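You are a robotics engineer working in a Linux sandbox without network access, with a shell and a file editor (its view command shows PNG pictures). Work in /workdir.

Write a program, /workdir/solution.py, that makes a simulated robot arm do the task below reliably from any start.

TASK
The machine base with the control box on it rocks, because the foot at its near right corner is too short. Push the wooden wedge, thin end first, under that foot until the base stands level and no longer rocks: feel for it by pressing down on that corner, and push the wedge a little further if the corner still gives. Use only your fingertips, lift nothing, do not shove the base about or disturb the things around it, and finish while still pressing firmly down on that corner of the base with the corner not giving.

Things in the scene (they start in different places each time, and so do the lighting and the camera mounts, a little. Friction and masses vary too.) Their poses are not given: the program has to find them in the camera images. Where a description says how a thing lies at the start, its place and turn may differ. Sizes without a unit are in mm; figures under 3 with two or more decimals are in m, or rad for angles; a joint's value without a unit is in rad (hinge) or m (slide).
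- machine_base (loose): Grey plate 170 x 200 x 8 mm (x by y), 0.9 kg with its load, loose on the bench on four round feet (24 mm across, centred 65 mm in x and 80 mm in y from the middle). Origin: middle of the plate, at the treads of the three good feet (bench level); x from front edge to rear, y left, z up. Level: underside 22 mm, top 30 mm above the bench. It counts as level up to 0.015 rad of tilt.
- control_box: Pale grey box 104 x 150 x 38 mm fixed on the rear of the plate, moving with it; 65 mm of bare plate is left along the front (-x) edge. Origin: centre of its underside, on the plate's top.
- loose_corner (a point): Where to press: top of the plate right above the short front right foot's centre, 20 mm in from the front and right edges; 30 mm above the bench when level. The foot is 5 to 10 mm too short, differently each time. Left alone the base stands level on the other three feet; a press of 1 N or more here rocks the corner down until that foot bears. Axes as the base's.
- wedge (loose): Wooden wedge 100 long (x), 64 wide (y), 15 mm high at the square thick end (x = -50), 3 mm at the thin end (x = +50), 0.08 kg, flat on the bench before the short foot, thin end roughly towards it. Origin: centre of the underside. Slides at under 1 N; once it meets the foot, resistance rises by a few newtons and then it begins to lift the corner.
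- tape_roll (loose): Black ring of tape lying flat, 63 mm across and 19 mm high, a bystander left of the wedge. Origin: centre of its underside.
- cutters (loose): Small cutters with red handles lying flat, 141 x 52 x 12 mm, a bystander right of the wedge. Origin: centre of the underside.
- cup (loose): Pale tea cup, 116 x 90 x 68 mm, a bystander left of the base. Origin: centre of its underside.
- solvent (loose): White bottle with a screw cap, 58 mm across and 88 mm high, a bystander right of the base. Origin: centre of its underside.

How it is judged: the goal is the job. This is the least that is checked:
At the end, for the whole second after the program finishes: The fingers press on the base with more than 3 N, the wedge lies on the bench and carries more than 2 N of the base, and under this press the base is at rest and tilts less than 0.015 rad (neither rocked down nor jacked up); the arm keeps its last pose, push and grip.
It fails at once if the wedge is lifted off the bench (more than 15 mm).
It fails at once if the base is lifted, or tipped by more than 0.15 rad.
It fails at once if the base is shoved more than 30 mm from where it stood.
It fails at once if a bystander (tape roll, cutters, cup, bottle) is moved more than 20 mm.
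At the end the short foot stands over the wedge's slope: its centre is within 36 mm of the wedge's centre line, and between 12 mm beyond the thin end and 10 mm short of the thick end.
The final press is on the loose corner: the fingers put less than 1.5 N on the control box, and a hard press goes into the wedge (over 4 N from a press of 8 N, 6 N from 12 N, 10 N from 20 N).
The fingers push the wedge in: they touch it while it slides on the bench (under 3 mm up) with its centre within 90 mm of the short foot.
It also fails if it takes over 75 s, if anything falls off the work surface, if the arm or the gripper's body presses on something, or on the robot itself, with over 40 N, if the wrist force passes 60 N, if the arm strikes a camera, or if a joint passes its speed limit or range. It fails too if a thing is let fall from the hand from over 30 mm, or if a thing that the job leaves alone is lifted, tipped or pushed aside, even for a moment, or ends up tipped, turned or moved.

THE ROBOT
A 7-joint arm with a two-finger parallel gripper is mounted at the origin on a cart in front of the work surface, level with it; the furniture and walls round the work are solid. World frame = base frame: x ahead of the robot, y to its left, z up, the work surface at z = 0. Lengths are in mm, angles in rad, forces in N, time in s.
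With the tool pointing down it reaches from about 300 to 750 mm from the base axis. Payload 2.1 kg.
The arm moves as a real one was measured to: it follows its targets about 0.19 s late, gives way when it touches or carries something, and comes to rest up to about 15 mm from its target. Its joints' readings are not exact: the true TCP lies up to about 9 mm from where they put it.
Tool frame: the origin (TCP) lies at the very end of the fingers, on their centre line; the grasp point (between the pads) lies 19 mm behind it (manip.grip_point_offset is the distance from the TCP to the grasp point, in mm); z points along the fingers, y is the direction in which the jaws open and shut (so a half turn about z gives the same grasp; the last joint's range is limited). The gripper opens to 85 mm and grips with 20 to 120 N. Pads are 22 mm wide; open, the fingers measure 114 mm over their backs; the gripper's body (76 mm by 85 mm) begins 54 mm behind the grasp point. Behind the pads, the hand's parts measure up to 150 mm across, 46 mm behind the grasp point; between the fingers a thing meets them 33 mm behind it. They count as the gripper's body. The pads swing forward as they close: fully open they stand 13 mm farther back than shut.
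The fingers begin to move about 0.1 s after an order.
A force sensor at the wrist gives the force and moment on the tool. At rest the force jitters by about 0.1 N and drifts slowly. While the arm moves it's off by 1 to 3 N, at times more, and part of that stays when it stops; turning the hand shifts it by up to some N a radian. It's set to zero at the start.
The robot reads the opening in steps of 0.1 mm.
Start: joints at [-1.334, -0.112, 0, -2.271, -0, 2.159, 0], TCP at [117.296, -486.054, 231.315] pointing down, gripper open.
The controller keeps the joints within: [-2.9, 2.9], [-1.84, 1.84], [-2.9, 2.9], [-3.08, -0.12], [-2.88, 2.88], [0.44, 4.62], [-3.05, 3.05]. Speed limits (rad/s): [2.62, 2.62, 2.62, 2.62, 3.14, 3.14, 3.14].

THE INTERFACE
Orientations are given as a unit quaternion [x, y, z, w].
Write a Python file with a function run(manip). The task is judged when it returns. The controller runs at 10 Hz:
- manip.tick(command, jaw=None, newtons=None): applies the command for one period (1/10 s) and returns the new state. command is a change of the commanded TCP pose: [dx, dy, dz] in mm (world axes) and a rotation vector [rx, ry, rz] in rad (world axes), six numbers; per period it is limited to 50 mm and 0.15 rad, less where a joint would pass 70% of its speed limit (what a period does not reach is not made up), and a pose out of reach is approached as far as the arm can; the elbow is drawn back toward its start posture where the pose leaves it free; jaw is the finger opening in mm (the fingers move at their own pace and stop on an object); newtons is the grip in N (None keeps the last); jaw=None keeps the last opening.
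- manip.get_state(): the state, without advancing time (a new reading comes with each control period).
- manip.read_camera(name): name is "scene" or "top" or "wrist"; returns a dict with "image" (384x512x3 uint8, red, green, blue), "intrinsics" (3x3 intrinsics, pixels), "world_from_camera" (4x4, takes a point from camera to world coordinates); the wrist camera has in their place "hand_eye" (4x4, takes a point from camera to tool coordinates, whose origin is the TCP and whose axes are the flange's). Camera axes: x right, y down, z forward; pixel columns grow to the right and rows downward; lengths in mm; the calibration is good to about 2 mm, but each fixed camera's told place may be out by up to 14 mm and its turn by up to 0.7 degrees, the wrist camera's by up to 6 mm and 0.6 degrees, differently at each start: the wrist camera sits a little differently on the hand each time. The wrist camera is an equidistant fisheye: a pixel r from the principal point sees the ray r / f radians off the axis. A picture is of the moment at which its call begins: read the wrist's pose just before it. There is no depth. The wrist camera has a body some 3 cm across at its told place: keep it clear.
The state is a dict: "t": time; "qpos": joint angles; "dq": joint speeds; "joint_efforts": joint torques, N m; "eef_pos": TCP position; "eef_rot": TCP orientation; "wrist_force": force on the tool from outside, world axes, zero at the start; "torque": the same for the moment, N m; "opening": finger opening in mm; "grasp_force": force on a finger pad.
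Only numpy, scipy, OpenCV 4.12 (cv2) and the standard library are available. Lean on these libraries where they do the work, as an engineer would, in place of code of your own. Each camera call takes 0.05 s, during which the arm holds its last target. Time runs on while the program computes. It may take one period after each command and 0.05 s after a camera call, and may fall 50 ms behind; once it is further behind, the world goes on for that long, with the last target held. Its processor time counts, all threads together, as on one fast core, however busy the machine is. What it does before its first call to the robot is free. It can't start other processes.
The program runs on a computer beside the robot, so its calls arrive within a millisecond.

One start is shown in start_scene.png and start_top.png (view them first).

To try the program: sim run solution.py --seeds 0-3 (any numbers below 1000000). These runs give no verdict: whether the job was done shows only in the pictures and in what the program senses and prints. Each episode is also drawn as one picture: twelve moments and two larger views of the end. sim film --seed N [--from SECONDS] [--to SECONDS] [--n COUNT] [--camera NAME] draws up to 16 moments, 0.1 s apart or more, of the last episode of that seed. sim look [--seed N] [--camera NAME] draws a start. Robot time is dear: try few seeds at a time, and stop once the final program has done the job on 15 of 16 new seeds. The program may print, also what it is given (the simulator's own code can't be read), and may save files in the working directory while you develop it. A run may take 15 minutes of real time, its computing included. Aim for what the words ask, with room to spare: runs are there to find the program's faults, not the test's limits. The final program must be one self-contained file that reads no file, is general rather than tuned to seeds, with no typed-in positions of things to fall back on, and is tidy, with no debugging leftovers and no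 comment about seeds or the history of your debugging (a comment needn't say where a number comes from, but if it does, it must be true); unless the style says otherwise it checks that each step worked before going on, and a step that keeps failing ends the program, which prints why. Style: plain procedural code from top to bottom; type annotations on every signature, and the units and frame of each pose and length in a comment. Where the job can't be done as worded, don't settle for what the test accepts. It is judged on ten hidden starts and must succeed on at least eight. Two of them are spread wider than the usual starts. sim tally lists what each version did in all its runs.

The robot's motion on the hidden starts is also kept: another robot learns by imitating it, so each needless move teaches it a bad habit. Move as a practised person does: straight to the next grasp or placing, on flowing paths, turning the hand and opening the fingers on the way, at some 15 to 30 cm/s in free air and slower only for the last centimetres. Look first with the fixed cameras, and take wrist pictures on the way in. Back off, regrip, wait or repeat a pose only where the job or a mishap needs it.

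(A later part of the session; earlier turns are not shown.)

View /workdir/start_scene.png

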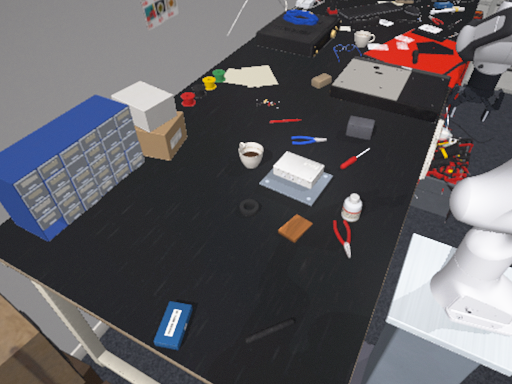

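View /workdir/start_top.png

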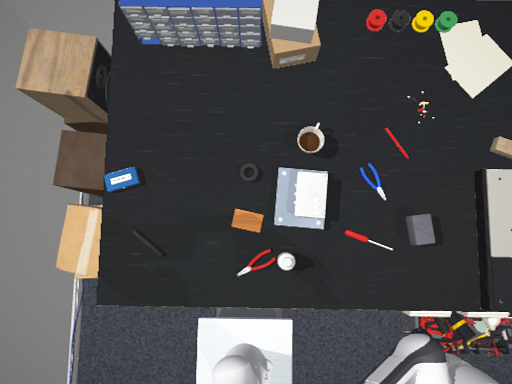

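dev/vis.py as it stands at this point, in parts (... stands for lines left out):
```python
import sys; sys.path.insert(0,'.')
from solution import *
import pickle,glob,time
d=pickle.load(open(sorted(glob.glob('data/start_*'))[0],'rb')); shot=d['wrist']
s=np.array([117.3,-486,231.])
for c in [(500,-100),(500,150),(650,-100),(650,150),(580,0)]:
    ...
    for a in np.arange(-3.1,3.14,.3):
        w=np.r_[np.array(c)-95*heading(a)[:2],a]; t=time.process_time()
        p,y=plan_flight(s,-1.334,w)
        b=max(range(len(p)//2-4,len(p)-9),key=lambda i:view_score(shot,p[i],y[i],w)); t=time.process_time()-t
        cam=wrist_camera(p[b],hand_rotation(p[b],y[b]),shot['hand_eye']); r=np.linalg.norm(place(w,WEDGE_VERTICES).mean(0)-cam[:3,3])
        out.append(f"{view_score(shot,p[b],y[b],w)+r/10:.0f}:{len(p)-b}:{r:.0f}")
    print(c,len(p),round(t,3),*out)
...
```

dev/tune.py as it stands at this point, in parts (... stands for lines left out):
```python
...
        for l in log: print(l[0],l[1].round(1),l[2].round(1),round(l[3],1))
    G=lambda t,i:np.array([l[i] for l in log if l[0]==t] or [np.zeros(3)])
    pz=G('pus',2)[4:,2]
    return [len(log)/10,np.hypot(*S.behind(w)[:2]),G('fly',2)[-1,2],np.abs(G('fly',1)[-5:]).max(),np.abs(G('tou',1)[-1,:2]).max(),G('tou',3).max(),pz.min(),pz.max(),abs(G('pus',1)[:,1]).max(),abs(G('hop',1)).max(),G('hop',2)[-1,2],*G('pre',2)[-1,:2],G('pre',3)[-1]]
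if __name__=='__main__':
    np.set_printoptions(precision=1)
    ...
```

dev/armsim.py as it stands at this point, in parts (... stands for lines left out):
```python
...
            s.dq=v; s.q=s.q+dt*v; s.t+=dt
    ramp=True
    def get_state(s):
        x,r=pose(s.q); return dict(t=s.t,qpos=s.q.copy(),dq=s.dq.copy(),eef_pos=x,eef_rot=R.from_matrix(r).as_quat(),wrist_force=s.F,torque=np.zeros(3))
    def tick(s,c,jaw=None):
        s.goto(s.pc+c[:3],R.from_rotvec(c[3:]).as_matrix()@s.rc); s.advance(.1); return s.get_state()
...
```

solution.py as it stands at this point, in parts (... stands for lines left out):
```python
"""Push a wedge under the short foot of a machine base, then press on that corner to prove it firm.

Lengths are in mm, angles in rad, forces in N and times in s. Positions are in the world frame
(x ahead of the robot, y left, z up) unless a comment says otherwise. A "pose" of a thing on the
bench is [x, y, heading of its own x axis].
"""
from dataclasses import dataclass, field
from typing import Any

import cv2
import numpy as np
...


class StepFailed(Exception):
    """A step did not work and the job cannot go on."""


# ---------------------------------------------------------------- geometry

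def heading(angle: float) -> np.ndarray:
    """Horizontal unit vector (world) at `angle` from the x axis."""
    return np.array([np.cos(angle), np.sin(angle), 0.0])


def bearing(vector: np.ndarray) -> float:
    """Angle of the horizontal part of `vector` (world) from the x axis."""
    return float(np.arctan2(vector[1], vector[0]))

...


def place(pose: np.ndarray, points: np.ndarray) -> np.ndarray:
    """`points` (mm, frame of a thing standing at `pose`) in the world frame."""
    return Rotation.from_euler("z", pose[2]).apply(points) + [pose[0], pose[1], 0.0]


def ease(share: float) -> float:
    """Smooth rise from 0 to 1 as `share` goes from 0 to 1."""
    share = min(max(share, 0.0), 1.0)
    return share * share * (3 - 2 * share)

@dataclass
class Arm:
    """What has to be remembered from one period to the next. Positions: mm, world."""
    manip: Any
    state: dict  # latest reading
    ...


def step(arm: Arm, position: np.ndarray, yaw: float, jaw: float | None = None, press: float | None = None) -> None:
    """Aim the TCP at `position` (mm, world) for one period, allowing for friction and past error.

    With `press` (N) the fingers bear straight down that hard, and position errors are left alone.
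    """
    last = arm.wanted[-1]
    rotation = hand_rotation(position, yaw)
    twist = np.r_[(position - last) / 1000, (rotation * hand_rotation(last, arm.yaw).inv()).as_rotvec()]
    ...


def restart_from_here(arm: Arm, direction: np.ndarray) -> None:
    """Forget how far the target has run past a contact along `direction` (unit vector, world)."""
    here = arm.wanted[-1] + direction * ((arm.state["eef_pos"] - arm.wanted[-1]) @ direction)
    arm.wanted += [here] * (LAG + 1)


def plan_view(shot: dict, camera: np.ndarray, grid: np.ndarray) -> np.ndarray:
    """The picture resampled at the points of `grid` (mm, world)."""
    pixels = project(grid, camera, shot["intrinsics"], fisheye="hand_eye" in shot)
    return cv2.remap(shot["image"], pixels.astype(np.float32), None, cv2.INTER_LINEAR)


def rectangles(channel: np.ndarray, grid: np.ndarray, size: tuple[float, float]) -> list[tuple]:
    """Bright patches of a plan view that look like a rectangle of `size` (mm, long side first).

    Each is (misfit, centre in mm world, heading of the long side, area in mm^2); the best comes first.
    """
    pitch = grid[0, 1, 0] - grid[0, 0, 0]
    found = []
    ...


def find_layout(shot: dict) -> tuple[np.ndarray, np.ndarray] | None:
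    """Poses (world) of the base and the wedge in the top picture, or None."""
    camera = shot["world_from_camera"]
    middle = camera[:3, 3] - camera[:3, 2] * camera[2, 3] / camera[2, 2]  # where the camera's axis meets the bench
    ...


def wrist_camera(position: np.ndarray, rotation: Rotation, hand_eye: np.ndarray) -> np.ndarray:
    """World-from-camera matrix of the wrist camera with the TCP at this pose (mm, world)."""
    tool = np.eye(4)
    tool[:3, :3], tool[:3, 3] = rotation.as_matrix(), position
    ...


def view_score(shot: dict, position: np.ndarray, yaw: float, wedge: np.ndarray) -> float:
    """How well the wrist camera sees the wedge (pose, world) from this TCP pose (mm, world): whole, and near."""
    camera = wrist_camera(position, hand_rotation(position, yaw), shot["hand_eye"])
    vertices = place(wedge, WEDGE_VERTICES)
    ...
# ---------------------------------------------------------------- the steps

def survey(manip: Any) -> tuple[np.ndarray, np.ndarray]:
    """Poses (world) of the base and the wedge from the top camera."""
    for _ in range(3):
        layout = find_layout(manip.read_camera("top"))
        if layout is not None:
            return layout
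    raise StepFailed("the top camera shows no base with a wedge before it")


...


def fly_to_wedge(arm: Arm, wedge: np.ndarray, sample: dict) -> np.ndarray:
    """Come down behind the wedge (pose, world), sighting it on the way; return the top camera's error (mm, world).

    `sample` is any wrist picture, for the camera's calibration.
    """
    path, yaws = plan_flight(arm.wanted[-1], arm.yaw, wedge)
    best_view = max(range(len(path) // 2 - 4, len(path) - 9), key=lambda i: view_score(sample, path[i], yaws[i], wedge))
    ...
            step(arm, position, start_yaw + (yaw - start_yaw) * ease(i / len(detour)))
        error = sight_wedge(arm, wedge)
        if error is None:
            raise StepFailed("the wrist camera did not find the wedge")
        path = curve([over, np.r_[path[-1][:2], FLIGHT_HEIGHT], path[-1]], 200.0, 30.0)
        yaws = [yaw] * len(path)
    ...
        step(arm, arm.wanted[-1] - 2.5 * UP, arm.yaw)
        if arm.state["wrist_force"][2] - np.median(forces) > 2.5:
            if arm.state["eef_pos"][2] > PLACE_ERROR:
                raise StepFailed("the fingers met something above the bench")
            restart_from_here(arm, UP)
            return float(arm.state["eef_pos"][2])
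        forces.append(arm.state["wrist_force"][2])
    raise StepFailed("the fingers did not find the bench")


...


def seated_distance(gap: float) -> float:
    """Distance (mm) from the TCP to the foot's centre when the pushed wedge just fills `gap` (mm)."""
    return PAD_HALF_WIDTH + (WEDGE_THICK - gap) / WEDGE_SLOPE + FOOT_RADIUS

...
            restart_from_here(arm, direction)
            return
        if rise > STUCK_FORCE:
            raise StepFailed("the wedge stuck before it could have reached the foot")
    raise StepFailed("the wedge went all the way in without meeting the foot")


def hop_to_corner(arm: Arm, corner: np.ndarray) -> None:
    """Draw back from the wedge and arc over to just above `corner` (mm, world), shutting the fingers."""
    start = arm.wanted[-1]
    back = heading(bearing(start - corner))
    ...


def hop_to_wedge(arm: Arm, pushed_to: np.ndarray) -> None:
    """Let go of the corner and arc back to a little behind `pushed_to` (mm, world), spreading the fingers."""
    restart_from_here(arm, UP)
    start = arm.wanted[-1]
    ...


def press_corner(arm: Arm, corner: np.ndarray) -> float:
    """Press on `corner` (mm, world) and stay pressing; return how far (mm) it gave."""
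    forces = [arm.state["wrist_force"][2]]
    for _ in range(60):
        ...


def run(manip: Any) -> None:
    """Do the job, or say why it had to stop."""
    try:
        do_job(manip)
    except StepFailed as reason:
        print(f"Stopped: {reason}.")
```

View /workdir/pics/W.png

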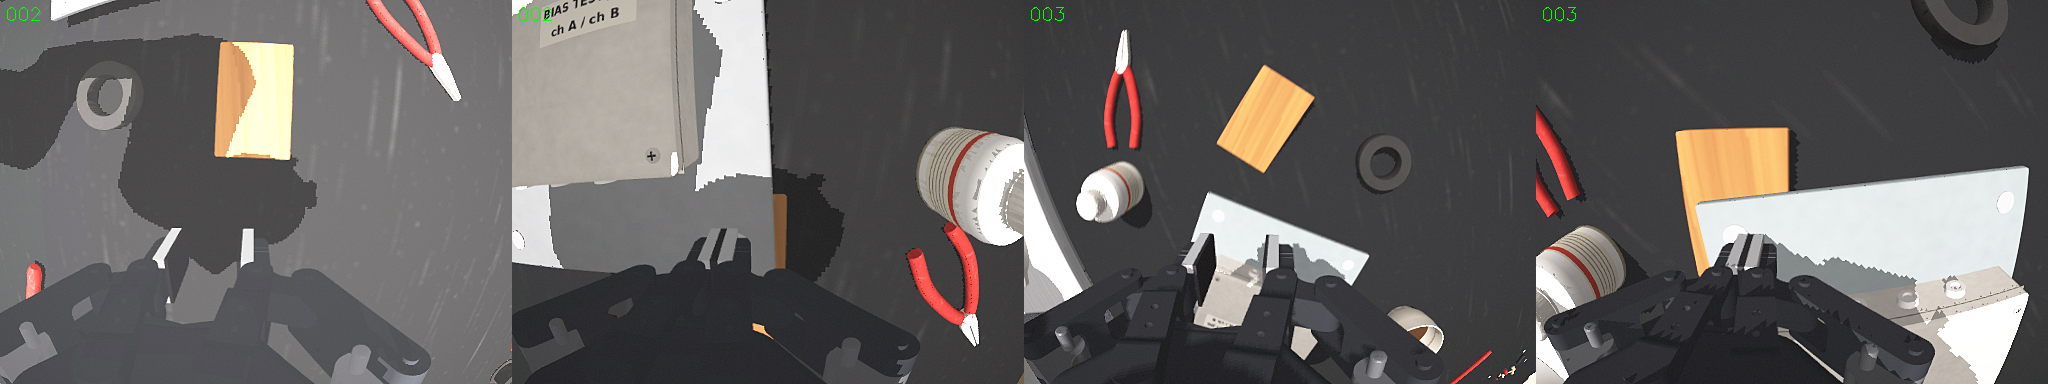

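```bash
cd /workdir; cat > solution.py <<'E'
"""Push a wedge under the short foot of a machine base, then press on that corner to prove it firm.

The top camera gives the layout and one wrist picture, taken on the way in, corrects its error.
The rest is done by feel: the bench's height, the wedge meeting the foot, the give of the corner.

Lengths are in mm, angles in rad, forces in N and times in s, and positions are in the world frame
(x ahead of the robot, y left, z up), unless a comment says otherwise. The "pose" of a thing on
the bench is [x, y, heading of its own x axis]. The hand's "yaw" is the heading of tool x.
"""
from dataclasses import dataclass, field
from typing import Any

import cv2
import numpy as np
from scipy.interpolate import BPoly
from scipy.spatial.transform import Rotation

TICK = 0.1  # s, control period
UP = np.array([0.0, 0.0, 1.0])

# The things: mm, each in its own frame.
PLATE_SIZE = (200.0, 170.0)  # long side (y), short side (x)
PLATE_TOP = 30.0  # above the bench when level
SHORT_FOOT = np.array([-65.0, -80.0, 0.0])  # base frame
PRESS_POINT = np.array([-64.0, -79.0, PLATE_TOP])  # base frame, above the short foot
FOOT_RADIUS = 12.0
FOOT_GAPS = (5.0, 10.0)  # least and most by which the foot is too short
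WEDGE_SIZE = (100.0, 64.0)  # long side (x), short side (y)
WEDGE_THICK, WEDGE_THIN = 15.0, 3.0
WEDGE_SLOPE = (WEDGE_THICK - WEDGE_THIN) / WEDGE_SIZE[0]
WEDGE_VERTICES = np.array([[x, y, z] for x, top in ((-50.0, WEDGE_THICK), (50.0, WEDGE_THIN))
                           for y in (-32.0, 32.0) for z in (0.0, top)])  # wedge frame

# The arm. Links are modified Denavit-Hartenberg rows: a (mm), d (mm), alpha (quarter turns).
LINKS = ((0, 333, 0), (0, 0, -1), (0, 316, 1), (82.5, 0, 1), (-82.5, 384, -1), (0, 0, 1), (88, 0, 1))
WRIST_TO_FLANGE, WRIST_TO_TCP = 107.0, 280.4  # mm along tool z
UPRIGHT_REACH = 760.0  # mm from the base axis; farther out the hand leans
PAD_HALF_WIDTH, PAD_THICKNESS = 11.0, 7.0  # mm along tool x and tool y
HAND_ROW = 210  # row of the wrist picture above which the hand hides nothing

# A model of how it follows: springs at the joints and the flange, and friction in the joints.
JOINT_SPRINGS = np.diag([40.0, 30.0, 50.0, 25.0, 35.0, 25.0, 10.0])  # N m/rad
FLANGE_SPRINGS = np.diag([400.0, 400.0, 400.0, 15.0, 15.0, 15.0])  # N/m, N m/rad
JOINT_FRICTION = np.array([0.8, 1.05, 0.35, 0.75, 0.75, 0.55, 0.32])  # N m
FRICTION_TRAVEL = 0.004  # rad of joint travel over which the allowance for friction builds up
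SAG = 1.3  # N of extra lift that the hand needs
LAG = 2  # periods by which the arm follows late
ERROR_GAIN = 0.3  # share of the position error added to the command
TRIM_GAIN = 0.08  # share of the position error worked off for good in each period
MAX_TURN = 0.145  # rad per period

# The job.
FLIGHT_HEIGHT = 190.0  # mm, well above everything round the base
PLACE_ERROR = 12.0  # mm by which the arm may be out from a place it has been given
STAND_OFF = 18.0  # mm between pads and wedge when coming down behind it
PUSH_OPENING = 28.0  # mm; two spread fingertips keep the wedge square to the hand
PUSH_HEIGHT = 6.0  # mm, fingertips above the bench
PUSH_SPEED, FEEL_SPEED = 80.0, 25.0  # mm/s, before and within reach of the foot
SEATED_FORCE = 1.0  # N of added resistance that shows the wedge has met the foot
STUCK_FORCE = 6.0  # N of added resistance that shows it has met something else
TOUCH_FORCE = 0.5  # N, less than it takes to rock the corner
PRESS_FORCE = 10.0  # N
FORCE_LIMIT = 30.0  # N at the wrist
GIVE_LIMIT = 1.0  # mm; the base stops counting as level at 1.5 mm
MAX_PUSHES = 4


class StepFailed(Exception):
    """A step did not work and the job cannot go on."""


# ---------------------------------------------------------------- geometry

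def heading(angle: float) -> np.ndarray:
    """Horizontal unit vector (world) at `angle` from the x axis."""
    return np.array([np.cos(angle), np.sin(angle), 0.0])


def bearing(vector: np.ndarray) -> float:
    """Angle of the horizontal part of `vector` (world) from the x axis."""
    return float(np.arctan2(vector[1], vector[0]))


def wrap(angle: float, lowest: float) -> float:
    """`angle` shifted by half turns into [lowest, lowest + pi)."""
    return lowest + (angle - lowest) % np.pi


def place(pose: np.ndarray, points: np.ndarray) -> np.ndarray:
    """`points` (mm, frame of a thing standing at `pose`) in the world frame."""
    return Rotation.from_euler("z", pose[2]).apply(points) + [pose[0], pose[1], 0.0]


def ease(share: float) -> float:
    """Smooth rise from 0 to 1 as `share` goes from 0 to 1."""
    share = min(max(share, 0.0), 1.0)
    return share * share * (3 - 2 * share)


def hand_rotation(position: np.ndarray, yaw: float) -> Rotation:
    """World-from-tool rotation with the fingers down and the TCP at `position` (mm, world)."""
    lean = max(0.0, np.hypot(*position[:2]) - UPRIGHT_REACH) / WRIST_TO_TCP
    outward = Rotation.from_rotvec(lean * np.cross(heading(bearing(position)), UP))
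    return outward * Rotation.from_euler("xz", [np.pi, yaw])


def curve(controls: list[np.ndarray], top_speed: float, end_speed: float) -> np.ndarray:
    """One point (mm, world) per period along a Bezier curve, from rest to `end_speed` (speeds in mm/s)."""
    speeding_up, slowing_down, cornering = 500.0, 250.0, 450.0  # mm/s^2
    points = BPoly(np.array(controls)[:, None], [0.0, 1.0])(np.linspace(0.0, 1.0, 400))
    chords = np.diff(points, axis=0)
    lengths = np.linalg.norm(chords, axis=1)
    done = np.cumsum(lengths) - lengths / 2
    curvature = np.linalg.norm(np.gradient(chords / lengths[:, None], done, axis=0), axis=1)
    squares = np.minimum(top_speed ** 2, cornering / (curvature + 1e-9))  # highest speed allowed, squared
    rise, fall = 2 * speeding_up * done, 2 * slowing_down * done
    squares[0], squares[-1] = rise[0], end_speed ** 2
    squares = np.minimum.accumulate(squares - rise) + rise
    squares = np.minimum.accumulate((squares + fall)[::-1])[::-1] - fall
    times = np.r_[0.0, np.cumsum(lengths / np.sqrt(squares))]
    moments = np.linspace(0.0, times[-1], int(np.ceil(times[-1] / TICK)) + 1)[1:]
    return np.column_stack([np.interp(moments, times, axis) for axis in points.T])


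# ---------------------------------------------------------------- moving the arm

@dataclass
class Arm:
    """What has to be remembered from one period to the next."""
    manip: Any
    state: dict  # latest reading
    yaw: float  # rad, wanted
    wanted: list[np.ndarray]  # mm, world: the wanted TCP positions so far, latest last
    sent_position: np.ndarray  # mm, world: commanded TCP position
    sent_rotation: Rotation  # world from tool, commanded
    sliding: np.ndarray = field(default_factory=lambda: np.zeros(7))  # -1..1, last direction of each joint
    trim: np.ndarray = field(default_factory=lambda: np.zeros(3))  # mm, world: summed position error


def jacobian(joints: np.ndarray, beyond_wrist: float) -> np.ndarray:
    """Motion (m and rad, world) per rad of each joint, of the point `beyond_wrist` (mm along tool z)."""
    frames = [np.eye(4)]
    for (a, d, quarters), angle in zip(LINKS, joints):
        ca, sa = np.cos(quarters * np.pi / 2), np.sin(quarters * np.pi / 2)
        c, s = np.cos(angle), np.sin(angle)
        link = [[c, -s, 0, a], [s * ca, c * ca, -sa, -sa * d], [s * sa, c * sa, ca, ca * d], [0, 0, 0, 1]]
        frames.append(frames[-1] @ link)
    axes, origins = np.array(frames)[1:, :3, 2], np.array(frames)[1:, :3, 3]
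    point = origins[-1] + beyond_wrist * axes[-1]
    return np.hstack([np.cross(axes, point - origins) / 1000, axes]).T


def step(arm: Arm, position: np.ndarray, yaw: float, jaw: float | None = None, press: float | None = None) -> None:
    """Aim the TCP at `position` (mm, world) for one period, allowing for friction and past error.

    `jaw` is the finger opening (mm). With `press` (N) the fingers bear straight down that much
    harder, and position errors are left alone.
    """
    last = arm.wanted[-1]
    rotation = hand_rotation(position, yaw)
    twist = np.r_[(position - last) / 1000, (rotation * hand_rotation(last, arm.yaw).inv()).as_rotvec()]  # m, rad
    tip, flange = jacobian(arm.state["qpos"], WRIST_TO_TCP), jacobian(arm.state["qpos"], WRIST_TO_FLANGE)
    arm.sliding = np.clip(arm.sliding + np.linalg.pinv(tip) @ twist / FRICTION_TRAVEL, -1, 1)
    torques = JOINT_FRICTION * arm.sliding + tip[2] * (SAG - (press or 0.0))
    stretch = tip @ np.linalg.solve(JOINT_SPRINGS + flange.T @ FLANGE_SPRINGS @ flange, torques)  # m, rad

    error = np.zeros(3)  # mm, world
    if press is None:
        error = np.clip(arm.wanted[-1 - LAG] - arm.state["eef_pos"], -8.0, 8.0)
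    if np.linalg.norm(position - last) < 10.0:  # in fast motion the error is mostly lag
        arm.trim = np.clip(arm.trim + TRIM_GAIN * error, -10.0, 10.0)

    shift = position + 1000 * stretch[:3] + ERROR_GAIN * error + arm.trim - arm.sent_position
    turn = (Rotation.from_rotvec(stretch[3:]) * rotation * arm.sent_rotation.inv()).as_rotvec()
    turn *= MAX_TURN / max(np.linalg.norm(turn), MAX_TURN)
    arm.state = arm.manip.tick(np.r_[shift, turn], jaw=jaw)
    arm.sent_position = arm.sent_position + shift
    arm.sent_rotation = Rotation.from_rotvec(turn) * arm.sent_rotation
    arm.yaw = yaw
    arm.wanted.append(position)
    if np.linalg.norm(arm.state["wrist_force"]) > FORCE_LIMIT:
        raise StepFailed("the hand ran into something")


def restart_from_contact(arm: Arm, direction: np.ndarray) -> None:
    """Forget how far the target has run past a contact along `direction` (unit vector, world)."""
    here = arm.wanted[-1] + direction * ((arm.state["eef_pos"] - arm.wanted[-1]) @ direction)
    arm.wanted += [here] * (LAG + 1)


def tip_height(state: dict) -> float:
    """Height (mm, world) of the lowest corner of the fingertips."""
    slopes = np.abs(Rotation.from_quat(state["eef_rot"]).as_matrix()[2, :2])
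    return float(state["eef_pos"][2] - slopes @ [PAD_HALF_WIDTH, state["opening"] / 2 + PAD_THICKNESS])


def resistance(state: dict, direction: np.ndarray) -> float:
    """Force (N) on the fingertips against `direction` (world), from the wrist moment: it is the quieter reading."""
    return float(state["torque"] @ np.cross(UP, direction)) * 1000 / WRIST_TO_TCP


# ---------------------------------------------------------------- seeing

def plane_grid(centre: np.ndarray, half_size: float, pitch: float) -> np.ndarray:
    """Square grid of points (mm, world) on the horizontal plane through `centre`; columns step along x."""
    offsets = np.arange(-half_size, half_size, pitch)
    x, y = np.meshgrid(offsets, offsets)
    return np.dstack([x, y, np.zeros_like(x)]) + centre


def project(shot: dict, camera: np.ndarray, points: np.ndarray) -> np.ndarray:
    """Pixels at which the camera of `shot`, standing at `camera` (world from camera), sees `points` (mm, world)."""
    rays = (points - camera[:3, 3]) @ camera[:3, :3]
    if "hand_eye" in shot:  # the wrist camera is a fisheye
        off_axis = np.hypot(rays[..., 0], rays[..., 1]) + 1e-9
        scale = np.arctan2(off_axis, rays[..., 2]) / off_axis
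    else:
        scale = 1 / rays[..., 2]
    return rays[..., :2] * (shot["intrinsics"][0, 0] * scale[..., None]) + shot["intrinsics"][:2, 2]


def plan_view(shot: dict, camera: np.ndarray, grid: np.ndarray) -> np.ndarray:
    """The picture resampled at the points of `grid` (mm, world)."""
    return cv2.remap(shot["image"], project(shot, camera, grid).astype(np.float32), None, cv2.INTER_LINEAR)


def orangeness(view: np.ndarray) -> np.ndarray:
    """Red less blue: high on the wood, low on the bench and the plate."""
    return cv2.subtract(view[..., 0], view[..., 2])


def rectangles(channel: np.ndarray, grid: np.ndarray, size: tuple[float, float]) -> list[tuple]:
    """Bright patches of a plan view that look like a rectangle of `size` (mm, long side first).

    Each is (misfit, centre in mm world, heading of the long side, area in mm^2); the best comes first.
    """
    pitch = grid[0, 1, 0] - grid[0, 0, 0]  # mm
    found = []
    for level in range(30, 250, 15):
        mask = (channel > level).astype(np.uint8)
        for outline in cv2.findContours(mask, cv2.RETR_LIST, cv2.CHAIN_APPROX_SIMPLE)[0]:
            area = cv2.contourArea(outline) * pitch ** 2
            if area < size[0] * size[1] / 2:
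                continue
            centre, sides, degrees = cv2.minAreaRect(outline)
            length, width = max(sides) * pitch, min(sides) * pitch
            misfit = abs(length / size[0] - 1) + abs(width / size[1] - 1) + 1 - area / (length * width)
            angle = np.radians(degrees + (90 if sides[0] < sides[1] else 0))
            if misfit < 0.35:
                found.append((misfit, grid[0, 0] + pitch * np.r_[centre, 0.0], angle, area))
    return sorted(found, key=lambda patch: patch[0])


def find_layout(shot: dict) -> tuple[np.ndarray, np.ndarray] | None:
    """Poses (world) of the base and the wedge in the top picture, or None."""
    camera = shot["world_from_camera"]
    middle = camera[:3, 3] - camera[:3, 2] * camera[2, 3] / camera[2, 2]  # where the camera's axis meets the bench
    plate_grid = plane_grid(middle + PLATE_TOP * UP, 480.0, 2.5)
    blue = plan_view(shot, camera, plate_grid)[..., 2]
    for _, plate_centre, plate_angle, _ in rectangles(blue, plate_grid, PLATE_SIZE):
        grid = plane_grid(np.r_[plate_centre[:2], (WEDGE_THICK + WEDGE_THIN) / 2], 330.0, 2.0)
        for _, centre, angle, _ in rectangles(orangeness(plan_view(shot, camera, grid)), grid, WEDGE_SIZE):
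            inward = bearing(plate_centre - centre)  # the wedge lies before the base's front edge
            base = np.r_[plate_centre[:2], wrap(plate_angle + np.pi / 2, inward - np.pi / 2)]
            to_foot = place(base, SHORT_FOOT) - centre
            if np.linalg.norm(to_foot) < 220.0 and abs(to_foot @ heading(base[2] + np.pi / 2)) < 70.0:
                return base, np.r_[centre[:2], wrap(angle, base[2] - np.pi / 2)]
    return None


def wrist_camera(shot: dict, position: np.ndarray, rotation: Rotation) -> np.ndarray:
    """World-from-camera matrix of the wrist camera with the TCP at this pose (mm, world)."""
    tool = np.eye(4)
    tool[:3, :3], tool[:3, 3] = rotation.as_matrix(), position
    return tool @ shot["hand_eye"]


def view_margin(shot: dict, camera: np.ndarray, points: np.ndarray) -> float:
    """Pixels by which `points` (mm, world) keep clear of the wrist picture's edges and of the hand."""
    pixels = project(shot, camera, points)
    return float(min(pixels.min(), ([shot["image"].shape[1], HAND_ROW] - pixels).min()))


def view_score(shot: dict, position: np.ndarray, yaw: float, wedge: np.ndarray) -> float:
    """How well the wrist camera sees the wedge (pose, world) from this TCP pose (mm, world): whole, and near."""
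    camera = wrist_camera(shot, position, hand_rotation(position, yaw))
    vertices = place(wedge, WEDGE_VERTICES)
    distance = np.linalg.norm(vertices.mean(axis=0) - camera[:3, 3])
    return min(view_margin(shot, camera, vertices), 45.0) - distance / 10


def sight_wedge(arm: Arm, wedge: np.ndarray) -> np.ndarray | None:
    """How far (mm, world) the wrist camera finds the wedge from its supposed pose (world), or None."""
    shot = arm.manip.read_camera("wrist")
    camera = wrist_camera(shot, arm.state["eef_pos"], Rotation.from_quat(arm.state["eef_rot"]))
    grid = plane_grid(np.r_[wedge[:2], 0.0], 120.0, 1.2)
    view = plan_view(shot, camera, grid)
    # The outline that the wedge should cast on the bench, seen from the camera.
    eye, vertices = camera[:3, 3], place(wedge, WEDGE_VERTICES)
    rays = vertices - eye
    outline = cv2.convexHull((eye - rays * eye[2] / rays[:, 2:])[:, :2].astype(np.float32))
    # Overexposure bleaches the wood, so its brightness is tried as well as its colour.
    patches = rectangles(orangeness(view), grid, WEDGE_SIZE) + rectangles(view[..., 0], grid, WEDGE_SIZE)
    for _, centre, angle, area in sorted(patches, key=lambda patch: patch[0]):
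        scale = np.sqrt(area / cv2.contourArea(outline))  # the size gives the range
        error = np.r_[(eye + (centre - eye) / scale)[:2] - cv2.minAreaRect(outline)[0], 0.0]
        askew = abs(wrap(angle - wedge[2], -np.pi / 2))
        if askew < 0.15 and np.linalg.norm(error) < 60.0 and view_margin(shot, camera, vertices + error) > -5.0:
            return error
    return None


# ---------------------------------------------------------------- the steps

def survey(manip: Any) -> tuple[np.ndarray, np.ndarray]:
    """Poses (world) of the base and the wedge from the top camera."""
    for _ in range(3):
        layout = find_layout(manip.read_camera("top"))
        if layout is not None:
            return layout
    raise StepFailed("the top camera shows no base with a wedge before it")


def plan_flight(start: np.ndarray, start_yaw: float, wedge: np.ndarray) -> tuple[np.ndarray, list[float]]:
    """TCP positions (mm, world) and yaws, one per period, to just above the bench behind the wedge (pose, world)."""
    goal = place(wedge, np.array([-WEDGE_SIZE[0] / 2 - STAND_OFF - PAD_HALF_WIDTH, 0.0, PLACE_ERROR]))
    above = np.r_[goal[:2], FLIGHT_HEIGHT]
    over_wedge = above + 60.0 * heading(wedge[2])
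    middle = (start + above) / 2
    middle[:2] *= max(1.0, 450.0 / np.hypot(*middle[:2]))  # swing wide of the robot's own base
    path = curve([start, middle, over_wedge, above, goal], 280.0, 25.0)
    # The hand works either way round: take the way with the shorter turn that the last joint allows.
    # Turning in the later part of the flight carries the wedge through the wrist camera's view.
    turn = wrap(wedge[2], bearing(goal) - 2.5) - start_yaw
    return path, [start_yaw + turn * ease((share - 0.3) / 0.63) for share in np.linspace(0.0, 1.0, len(path))]


def look_again(arm: Arm, wedge: np.ndarray, yaw: float, sample: dict) -> np.ndarray:
    """Stop with the wrist camera right above the wedge (pose, world); return the top camera's error (mm, world)."""
    start, start_yaw = arm.wanted[-1], arm.yaw
    to_camera = hand_rotation(start, yaw).apply(sample["hand_eye"][:3, 3])
    over = np.r_[wedge[:2] - to_camera[:2], FLIGHT_HEIGHT]
    path = curve([start, over], 100.0, 10.0)
    for i, position in enumerate(path):
        step(arm, position, start_yaw + (yaw - start_yaw) * ease((i + 1) / len(path)))
    for _ in range(10):
        step(arm, over, yaw)
        error = sight_wedge(arm, wedge)
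        if error is not None:
            return error
    raise StepFailed("the wrist camera did not find the wedge")


def fly_to_wedge(arm: Arm, wedge: np.ndarray, sample: dict) -> np.ndarray:
    """Come down behind the wedge (pose, world), sighting it on the way; return the top camera's error (mm, world).

    `sample` is any wrist picture, for the camera's calibration.
    """
    path, yaws = plan_flight(arm.wanted[-1], arm.yaw, wedge)
    chances = range(len(path) // 3, len(path) - 10)  # leave time to correct the aim
    look = max(chances, key=lambda i: view_score(sample, path[i], yaws[i], wedge)) + LAG + 1
    for position, yaw in zip(path[:look], yaws):
        step(arm, position, yaw, jaw=PUSH_OPENING)
    path, yaws = path[look:], yaws[look:]
    error = sight_wedge(arm, wedge)
    if error is None:
        error = look_again(arm, wedge, yaws[-1], sample)
        path = curve([arm.wanted[-1], np.r_[path[-1][:2], FLIGHT_HEIGHT / 2], path[-1]], 200.0, 25.0)
        yaws = [arm.yaw] * len(path)
    for i, (position, yaw) in enumerate(zip(path, yaws)):
        step(arm, position + error * ease((i + 1) / (len(path) - 2)), yaw)
    return error


def touch_bench(arm: Arm) -> float:
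    """Go on down until the fingertips touch the bench; return its height (mm, world) by the arm's readings."""
    forces = [arm.state["wrist_force"][2]]
    while arm.wanted[-1][2] > -2 * PLACE_ERROR:
        step(arm, arm.wanted[-1] - 2.0 * UP, arm.yaw)
        if arm.state["wrist_force"][2] - np.median(forces) > 2.5:
            if tip_height(arm.state) > PLACE_ERROR + 2.0:
                raise StepFailed("the fingers met something above the bench")
            restart_from_contact(arm, UP)
            return tip_height(arm.state)
        forces.append(arm.state["wrist_force"][2])
    raise StepFailed("the fingers did not find the bench")


def seated_distance(gap: float) -> float:
    """Distance (mm) from the TCP to the foot's centre when the pushed wedge just fills `gap` (mm)."""
    return PAD_HALF_WIDTH + (WEDGE_THICK - gap) / WEDGE_SLOPE + FOOT_RADIUS


def push_wedge(arm: Arm, foot: np.ndarray, top_speed: float) -> None:
    """Push the wedge at `foot` (mm, world, on the bench), steering it straight, until it is felt to meet it.

    It goes at `top_speed` (mm/s) only while the foot is still out of reach.
    """
    start, start_yaw = arm.wanted[-1], arm.yaw
    direction = heading(bearing(foot - start))
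    turn = wrap(bearing(direction) - start_yaw, -np.pi / 2)
    distance = (foot - start) @ direction
    earliest = distance - seated_distance(FOOT_GAPS[0]) - PLACE_ERROR  # mm of travel
    latest = distance - seated_distance(FOOT_GAPS[1]) + PLACE_ERROR
    travel, speed, readings = 0.0, 0.0, []  # mm, mm/s, N
    while travel < latest + PLACE_ERROR:
        speed = min(speed + 20.0, top_speed, np.sqrt(FEEL_SPEED ** 2 + 300.0 * max(earliest - travel, 0.0)))
        travel += speed * TICK
        height = foot[2] + PUSH_HEIGHT + arm.state["eef_pos"][2] - tip_height(arm.state)
        position = np.r_[(start + travel * direction)[:2], height]
        step(arm, position, start_yaw + turn * ease((travel - STAND_OFF) / 40.0))
        readings.append(resistance(arm.state, direction))
        if len(readings) < 8:
            continue
        rise = min(readings[-2:]) - np.median(readings[-16:-2])  # it must last for two periods
        if rise > SEATED_FORCE and travel > earliest:
            restart_from_contact(arm, direction)
            return
        if rise > STUCK_FORCE:
            raise StepFailed("the wedge stuck before it could have reached the foot")
    raise StepFailed("the wedge went all the way in without meeting the foot")


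def hop_to_corner(arm: Arm, corner: np.ndarray) -> None:
    """Draw back from the wedge and arc over to just above `corner` (mm, world), shutting the fingers."""
    start = arm.wanted[-1]
    back = heading(bearing(start - corner))
    goal = corner + 6.0 * UP
    for position in curve([start, start + 40.0 * back + 45.0 * UP, goal + 40.0 * UP, goal], 180.0, 9.0):
        clear = tip_height(arm.state) > start[2] + WEDGE_THICK - PUSH_HEIGHT
        step(arm, position, arm.yaw, jaw=0.0 if clear else None)


def press_corner(arm: Arm, corner: np.ndarray) -> float:
    """Press on `corner` (mm, world) and stay pressing; return how far (mm) it gave."""
    forces, heights = [arm.state["wrist_force"][2]], [tip_height(arm.state)]
    press, felt = None, 0.0  # N
    for _ in range(50):
        if press is None and felt < 3 * TOUCH_FORCE:
            step(arm, arm.wanted[-1] - 0.9 * UP, arm.yaw)
        else:
            press = (press or 0.0) + 0.35 * (PRESS_FORCE - felt)
            step(arm, arm.wanted[-1], arm.yaw, press=press)
        forces.append(arm.state["wrist_force"][2])
        heights.append(tip_height(arm.state))
        unloaded = np.median(forces[:5])
        felt = forces[-1] - unloaded
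        if min(forces[-3:]) - unloaded > 0.85 * PRESS_FORCE and np.ptp(heights[-3:]) < 0.1:
            first_touch = np.flatnonzero(np.array(forces) - unloaded < TOUCH_FORCE)[-1] + 1
            # A first touch far below the plate's level top was felt too late.
            return max(heights[first_touch], corner[2] - 2.0) - heights[-1]
        if heights[-1] < corner[2] - FOOT_GAPS[1] - 3.0:
            raise StepFailed("the fingers missed the corner")
    raise StepFailed("the press on the corner did not come to rest")


def hop_to_wedge(arm: Arm, pushed_to: np.ndarray) -> None:
    """Let go of the corner and arc back to a little behind `pushed_to` (mm, world), spreading the fingers."""
    restart_from_contact(arm, UP)
    start = arm.wanted[-1]
    goal = pushed_to + STAND_OFF * heading(bearing(pushed_to - start))
    for position in curve([start, start + 35.0 * UP, goal + 60.0 * UP, goal], 180.0, 10.0):
        clear = tip_height(arm.state) > start[2] + 5.0
        step(arm, position, arm.yaw, jaw=PUSH_OPENING if clear else None)


def do_job(manip: Any) -> None:
    """Look, then push the wedge and press the corner until the corner no longer gives."""
    base, wedge = survey(manip)
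    sample = manip.read_camera("wrist")
    state = manip.get_state()
    position, rotation = np.array(state["eef_pos"]), Rotation.from_quat(state["eef_rot"])
    arm = Arm(manip, state, bearing(rotation.as_matrix()[:, 0]), [position] * (LAG + 1), position, rotation)

    error = fly_to_wedge(arm, wedge, sample)
    correction = error + touch_bench(arm) * UP  # mm, world: from the top camera's figures to the arm's
    foot = place(base, SHORT_FOOT) + correction
    corner = place(base, PRESS_POINT) + correction

    for pushes in range(1, MAX_PUSHES + 1):
        push_wedge(arm, foot, PUSH_SPEED if pushes == 1 else FEEL_SPEED)
        pushed_to = arm.wanted[-1]
        hop_to_corner(arm, corner)
        give = press_corner(arm, corner)
        if give < GIVE_LIMIT:
            print(f"Done: after push {pushes} the corner gives {give:.2f} mm under {PRESS_FORCE:.0f} N.")
            return
        if pushes < MAX_PUSHES:
            hop_to_wedge(arm, pushed_to)
    raise StepFailed(f"the corner still gives {give:.1f} mm after {MAX_PUSHES} pushes")


def run(manip: Any) -> None:
    """Do the job, or say why it had to stop."""
    try:
        do_job(manip)
    except StepFailed as reason:
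        print(f"Stopped: {reason}.")
E
export OMP_NUM_THREADS=1
sed -i "s/wrist_camera(p\[b\],hand_rotation(p\[b\],y\[b\]),shot\['hand_eye'\])/wrist_camera(shot,p[b],hand_rotation(p[b],y[b]))/; s|len(p)//2-4,len(p)-9|len(p)//3,len(p)-10|" dev/vis.py; python3 dev/vis.py
sed -i "s/np.hypot(\*S.behind(w)\[:2\])/np.hypot(*w[:2])/" dev/tune.py; sed -i "s/torque=np.zeros(3))/torque=np.zeros(3),opening=20.)/" dev/armsim.py; python3 dev/tune.py {} ; python3 dev/tune.py 5 | tail -32
mkdir -p looks; for s in $(seq 100 139); do sim look --seed $s --camera top >/dev/null; mv pics/look_$s.png looks/; done
cat > dev/tl.py <<'E'
import sys; sys.path.insert(0,'.')
from solution import *
import pickle,glob
d=pickle.load(open(sorted(glob.glob('data/start_*'))[2],'rb'))['top']
for f in sorted(glob.glob('looks/*')):
    im=cv2.imread(f)[...,::-1].copy(); L=find_layout(dict(d,image=cv2.resize(im,(512,384),interpolation=cv2.INTER_AREA)))
    if L is None: print(f,None); continue
    B,W=L; g=place(W,np.array([-79.,0,0]))
    print(f,im.shape,B.round(2),(Rotation.from_euler('z',-B[2]).apply(np.r_[W[:2],0]-place(B,SHORT_FOOT)))[:2].round(),round(W[2]-B[2],2),'r',np.hypot(*g[:2]).round())
E
python3 dev/tl.py
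```

```text
(500, -100) 36 0.024 45:21:387 45:21:384 45:21:386 45:17:330 45:17:330 45:17:333 45:17:336 45:17:339 44:17:342 45:17:349 45:17:352 45:17:355 45:13:307 44:12:295 45:12:296 44:11:278 45:11:278 42:11:278 45:17:344 45:19:366 45:20:377
(500, 150) 42 0.004 45:20:375 45:21:387 45:22:397 45:22:400 45:16:319 45:16:319 45:16:321 45:16:323 45:17:334 45:17:342 45:17:347 45:17:357 45:17:363 35:11:278 36:11:278 39:11:276 45:11:278 45:11:278 45:12:288 45:15:322 45:18:352
(650, -100) 40 0.006 31:11:268 22:11:270 30:24:438 45:17:329 45:18:344 45:18:349 44:18:354 45:19:370 45:19:380 44:19:385 44:19:390 45:19:396 41:11:281 42:11:281 44:11:278 45:11:277 45:11:277 40:11:274 37:11:273 38:11:270 36:11:268
(650, 150) 45 0.004 36:11:265 32:11:265 25:11:266 12:11:272 45:16:317 45:17:328 45:17:333 45:18:348 45:18:358 45:19:376 45:19:383 45:19:396 45:19:404 34:11:277 36:11:277 41:11:275 45:11:274 45:11:274 44:14:312 36:11:271 37:11:268
(580, 0) 40 0.003 45:22:406 42:22:403 39:22:407 45:16:321 45:17:329 45:17:333 45:17:333 45:17:341 45:18:354 45:18:364 45:18:368 45:18:374 39:11:279 39:11:278 41:11:279 45:11:277 45:11:276 44:11:276 44:16:332 45:19:369 45:21:395
[[703. -59. 150.]
 [718. -52. 137.]
 [729. -47. 121.]
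 [738. -43. 102.]
 [743. -42.  83.]
 [746. -42.  65.]
 [748. -42.  50.]
 [748. -42.  38.]
 [749. -42.  28.]
 [749. -42.  20.]
 [749. -42.  15.]
 [749. -42.  12.]]
{} 
 T R flyz flyerr touchxy touchF pzmin pzmax plat hoperr hopz px py F
[[ 10.8 698.   19.1   6.3   3.4   4.9   4.1   7.9   2.6   6.9  40.5   1.3   1.6  10.4]
 [ 10.3 497.4  18.4   5.7   2.8   5.1   2.9   8.4   3.5   3.9  41.4   2.    0.4  10.4]
 [ 10.1 530.3  17.4   2.9   2.1   5.7   5.3   6.5   2.6   4.7  43.1  -1.6   0.3  10.3]
 [ 11.4 600.2  17.9   2.8   2.8   4.3   4.8   6.8   3.1   5.5  41.7   1.4   0.3  10.4]
 [  9.8 441.   19.1   6.    4.8   6.8   4.    9.4   2.2   5.6  40.7   2.5  -0.6  10.2]
 [ 10.1 600.7  18.7   4.8   3.7   5.8   4.5   6.3   3.7   6.2  41.6   1.1   2.1  10.4]
 [ 11.7 544.8  18.7   2.5   3.9   4.9   5.5   6.7   4.9   2.8  43.2   1.3   1.3   9.9]
 [ 10.9 571.4  18.    2.9   2.9   6.7   3.6   8.8   4.    4.4  41.9  -0.4  -3.3  10.3]
 [ 11.3 642.2  18.7   3.    2.7   4.9   4.5   6.5   2.7   6.7  41.5   2.7  -0.1  10.6]
 [ 10.5 542.8  18.4   2.6   3.3   6.4   5.4   9.2   4.4   5.5  40.6   2.5  -0.2  10.3]
 [ 10.3 662.9  18.7   5.1   3.7   6.    5.5   7.1   4.2   4.9  41.4  -1.8   1.   10.4]
 [ 11.4 588.5  18.8   2.8   3.3   4.7   4.7   6.4   3.7   4.1  42.3   1.5  -0.6  10.4]
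 [ 11.1 439.4  19.5   6.4   4.6   7.    3.5   9.5   2.5   5.1  43.6   2.9  -1.8  10.3]
 [ 11.3 601.5  18.6   3.1   2.7   5.2   4.3   6.3   3.5   6.   41.9   0.8   2.5  10.5]
 [ 10.4 553.6  18.    2.3   2.5   5.3   3.9   8.    3.3   3.3  41.2   2.3   0.4  10.3]
 [  9.9 542.2  18.4   2.8   2.6   4.7   4.6   5.9   3.2   3.5  43.2  -1.8  -2.4   9.9]]
pus [ 0.5 -0.8 -0.1] [-91.5  -6.4   6. ] 0.0
pus [ 0.5 -0.8 -0. ] [-89.   -6.2   6. ] 0.0
hop [ 2.5 -0.6 -0. ] [-86.5  -6.    6. ] 0.0
hop [ 2.4 -0.8  0.9] [-86.7  -6.3   7. ] 0.0
hop [ 1.9 -0.4  1.5] [-89.2  -5.9  10. ] 0.0
hop [2.  0.3 0.5] [-93.1  -5.5  15.9] 0.0
hop [ 1.9  0.9 -0.9] [-94.7  -5.   23.5] 0.0
hop [-0.2  1.1 -0.8] [-93.8  -4.6  32.2] 0.0
hop [-3.2  0.6 -1.1] [-88.4  -4.6  40.6] 0.0
hop [-5.4 -0.4 -2. ] [-76.   -4.7  47.4] 0.0
hop [-6.2 -2.1 -2. ] [-59.6  -5.3  52.2] 0.0
hop [-5.1 -3.5 -1.5] [-42.2  -5.8  54.6] 0.0
hop [-3.2 -3.8 -0.9] [-26.4  -5.2  54.3] 0.0
hop [-1.5 -2.9 -0.5] [-13.5  -3.6  51.7] 0.0
hop [-0.3 -1.8 -0.6] [-4.8 -2.1 46.6] 0.0
hop [ 1.4 -0.1 -0.1] [ 0.4 -0.2 41.6] 0.0
pre [2.6 1.4 1. ] [ 2.5  1.4 38.6] 0.0
pre [2.7 2.1 1.2] [ 2.7  2.1 37.2] 0.0
pre [2.3 2.2 1.2] [ 2.3  2.2 36.3] 0.0
pre [2.2 2.1 1.2] [ 2.2  2.1 35.4] 0.0
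pre [2.2 1.9 1.2] [ 2.2  1.9 34.5] 0.0
pre [2.3 1.8 1.1] [ 2.3  1.8 33.5] 0.0
pre [2.3 1.8 1. ] [ 2.3  1.8 32.5] 0.0
pre [2.3 1.9 0.9] [ 2.3  1.9 31.5] 0.0
pre [2.3 2.  0.8] [ 2.3  2.  30.5] 0.0
pre [2. 2. 1.] [ 2.   2.  29.8] 3.6
pre [1.5 1.8 2. ] [ 1.5  1.8 29.9] 1.8
pre [1.4 1.8 2.8] [ 1.4  1.8 29.8] 4.0
pre [1.4 1.9 2.6] [ 1.4  1.9 29.6] 7.0
pre [1.3 2.  2.6] [ 1.3  2.  29.6] 8.7
pre [1.2 2.1 2.5] [ 1.2  2.1 29.5] 9.8
pre [1.1 2.1 2.5] [ 1.1  2.1 29.5] 10.4
mv: cannot stat 'pics/look_100.png': No such file or directory
mv: cannot stat 'pics/look_101.png': No such file or directory
mv: cannot stat 'pics/look_102.png': No such file or directory
mv: cannot stat 'pics/look_103.png': No such file or directory
mv: cannot stat 'pics/look_104.png': No such file or directory
mv: cannot stat 'pics/look_105.png': No such file or directory
mv: cannot stat 'pics/look_106.png': No such file or directory
mv: cannot stat 'pics/look_107.png': No such file or directory
mv: cannot stat 'pics/look_108.png': No such file or directory
mv: cannot stat 'pics/look_109.png': No such file or directory
mv: cannot stat 'pics/look_110.png': No such file or directory
mv: cannot stat 'pics/look_111.png': No such file or directory
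mv: cannot stat 'pics/look_112.png': No such file or directory
mv: cannot stat 'pics/look_113.png': No such file or directory
mv: cannot stat 'pics/look_114.png': No such file or directory
mv: cannot stat 'pics/look_115.png': No such file or directory
mv: cannot stat 'pics/look_116.png': No such file or directory
mv: cannot stat 'pics/look_117.png': No such file or directory
mv: cannot stat 'pics/look_118.png': No such file or directory
mv: cannot stat 'pics/look_119.png': No such file or directory
mv: cannot stat 'pics/look_120.png': No such file or directory
mv: cannot stat 'pics/look_121.png': No such file or directory
mv: cannot stat 'pics/look_122.png': No such file or directory
mv: cannot stat 'pics/look_123.png': No such file or directory
mv: cannot stat 'pics/look_124.png': No such file or directory
mv: cannot stat 'pics/look_125.png': No such file or directory
mv: cannot stat 'pics/look_126.png': No such file or directory
mv: cannot stat 'pics/look_127.png': No such file or directory
mv: cannot stat 'pics/look_128.png': No such file or directory
mv: cannot stat 'pics/look_129.png': No such file or directory
mv: cannot stat 'pics/look_130.png': No such file or directory
mv: cannot stat 'pics/look_131.png': No such file or directory
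mv: cannot stat 'pics/look_132.png': No such file or directory
mv: cannot stat 'pics/look_133.png': No such file or directory
mv: cannot stat 'pics/look_134.png': No such file or directory
mv: cannot stat 'pics/look_135.png': No such file or directory
mv: cannot stat 'pics/look_136.png': No such file or directory
mv: cannot stat 'pics/look_137.png': No such file or directory
mv: cannot stat 'pics/look_138.png': No such file or directory
mv: cannot stat 'pics/look_139.png': No such file or directory
```

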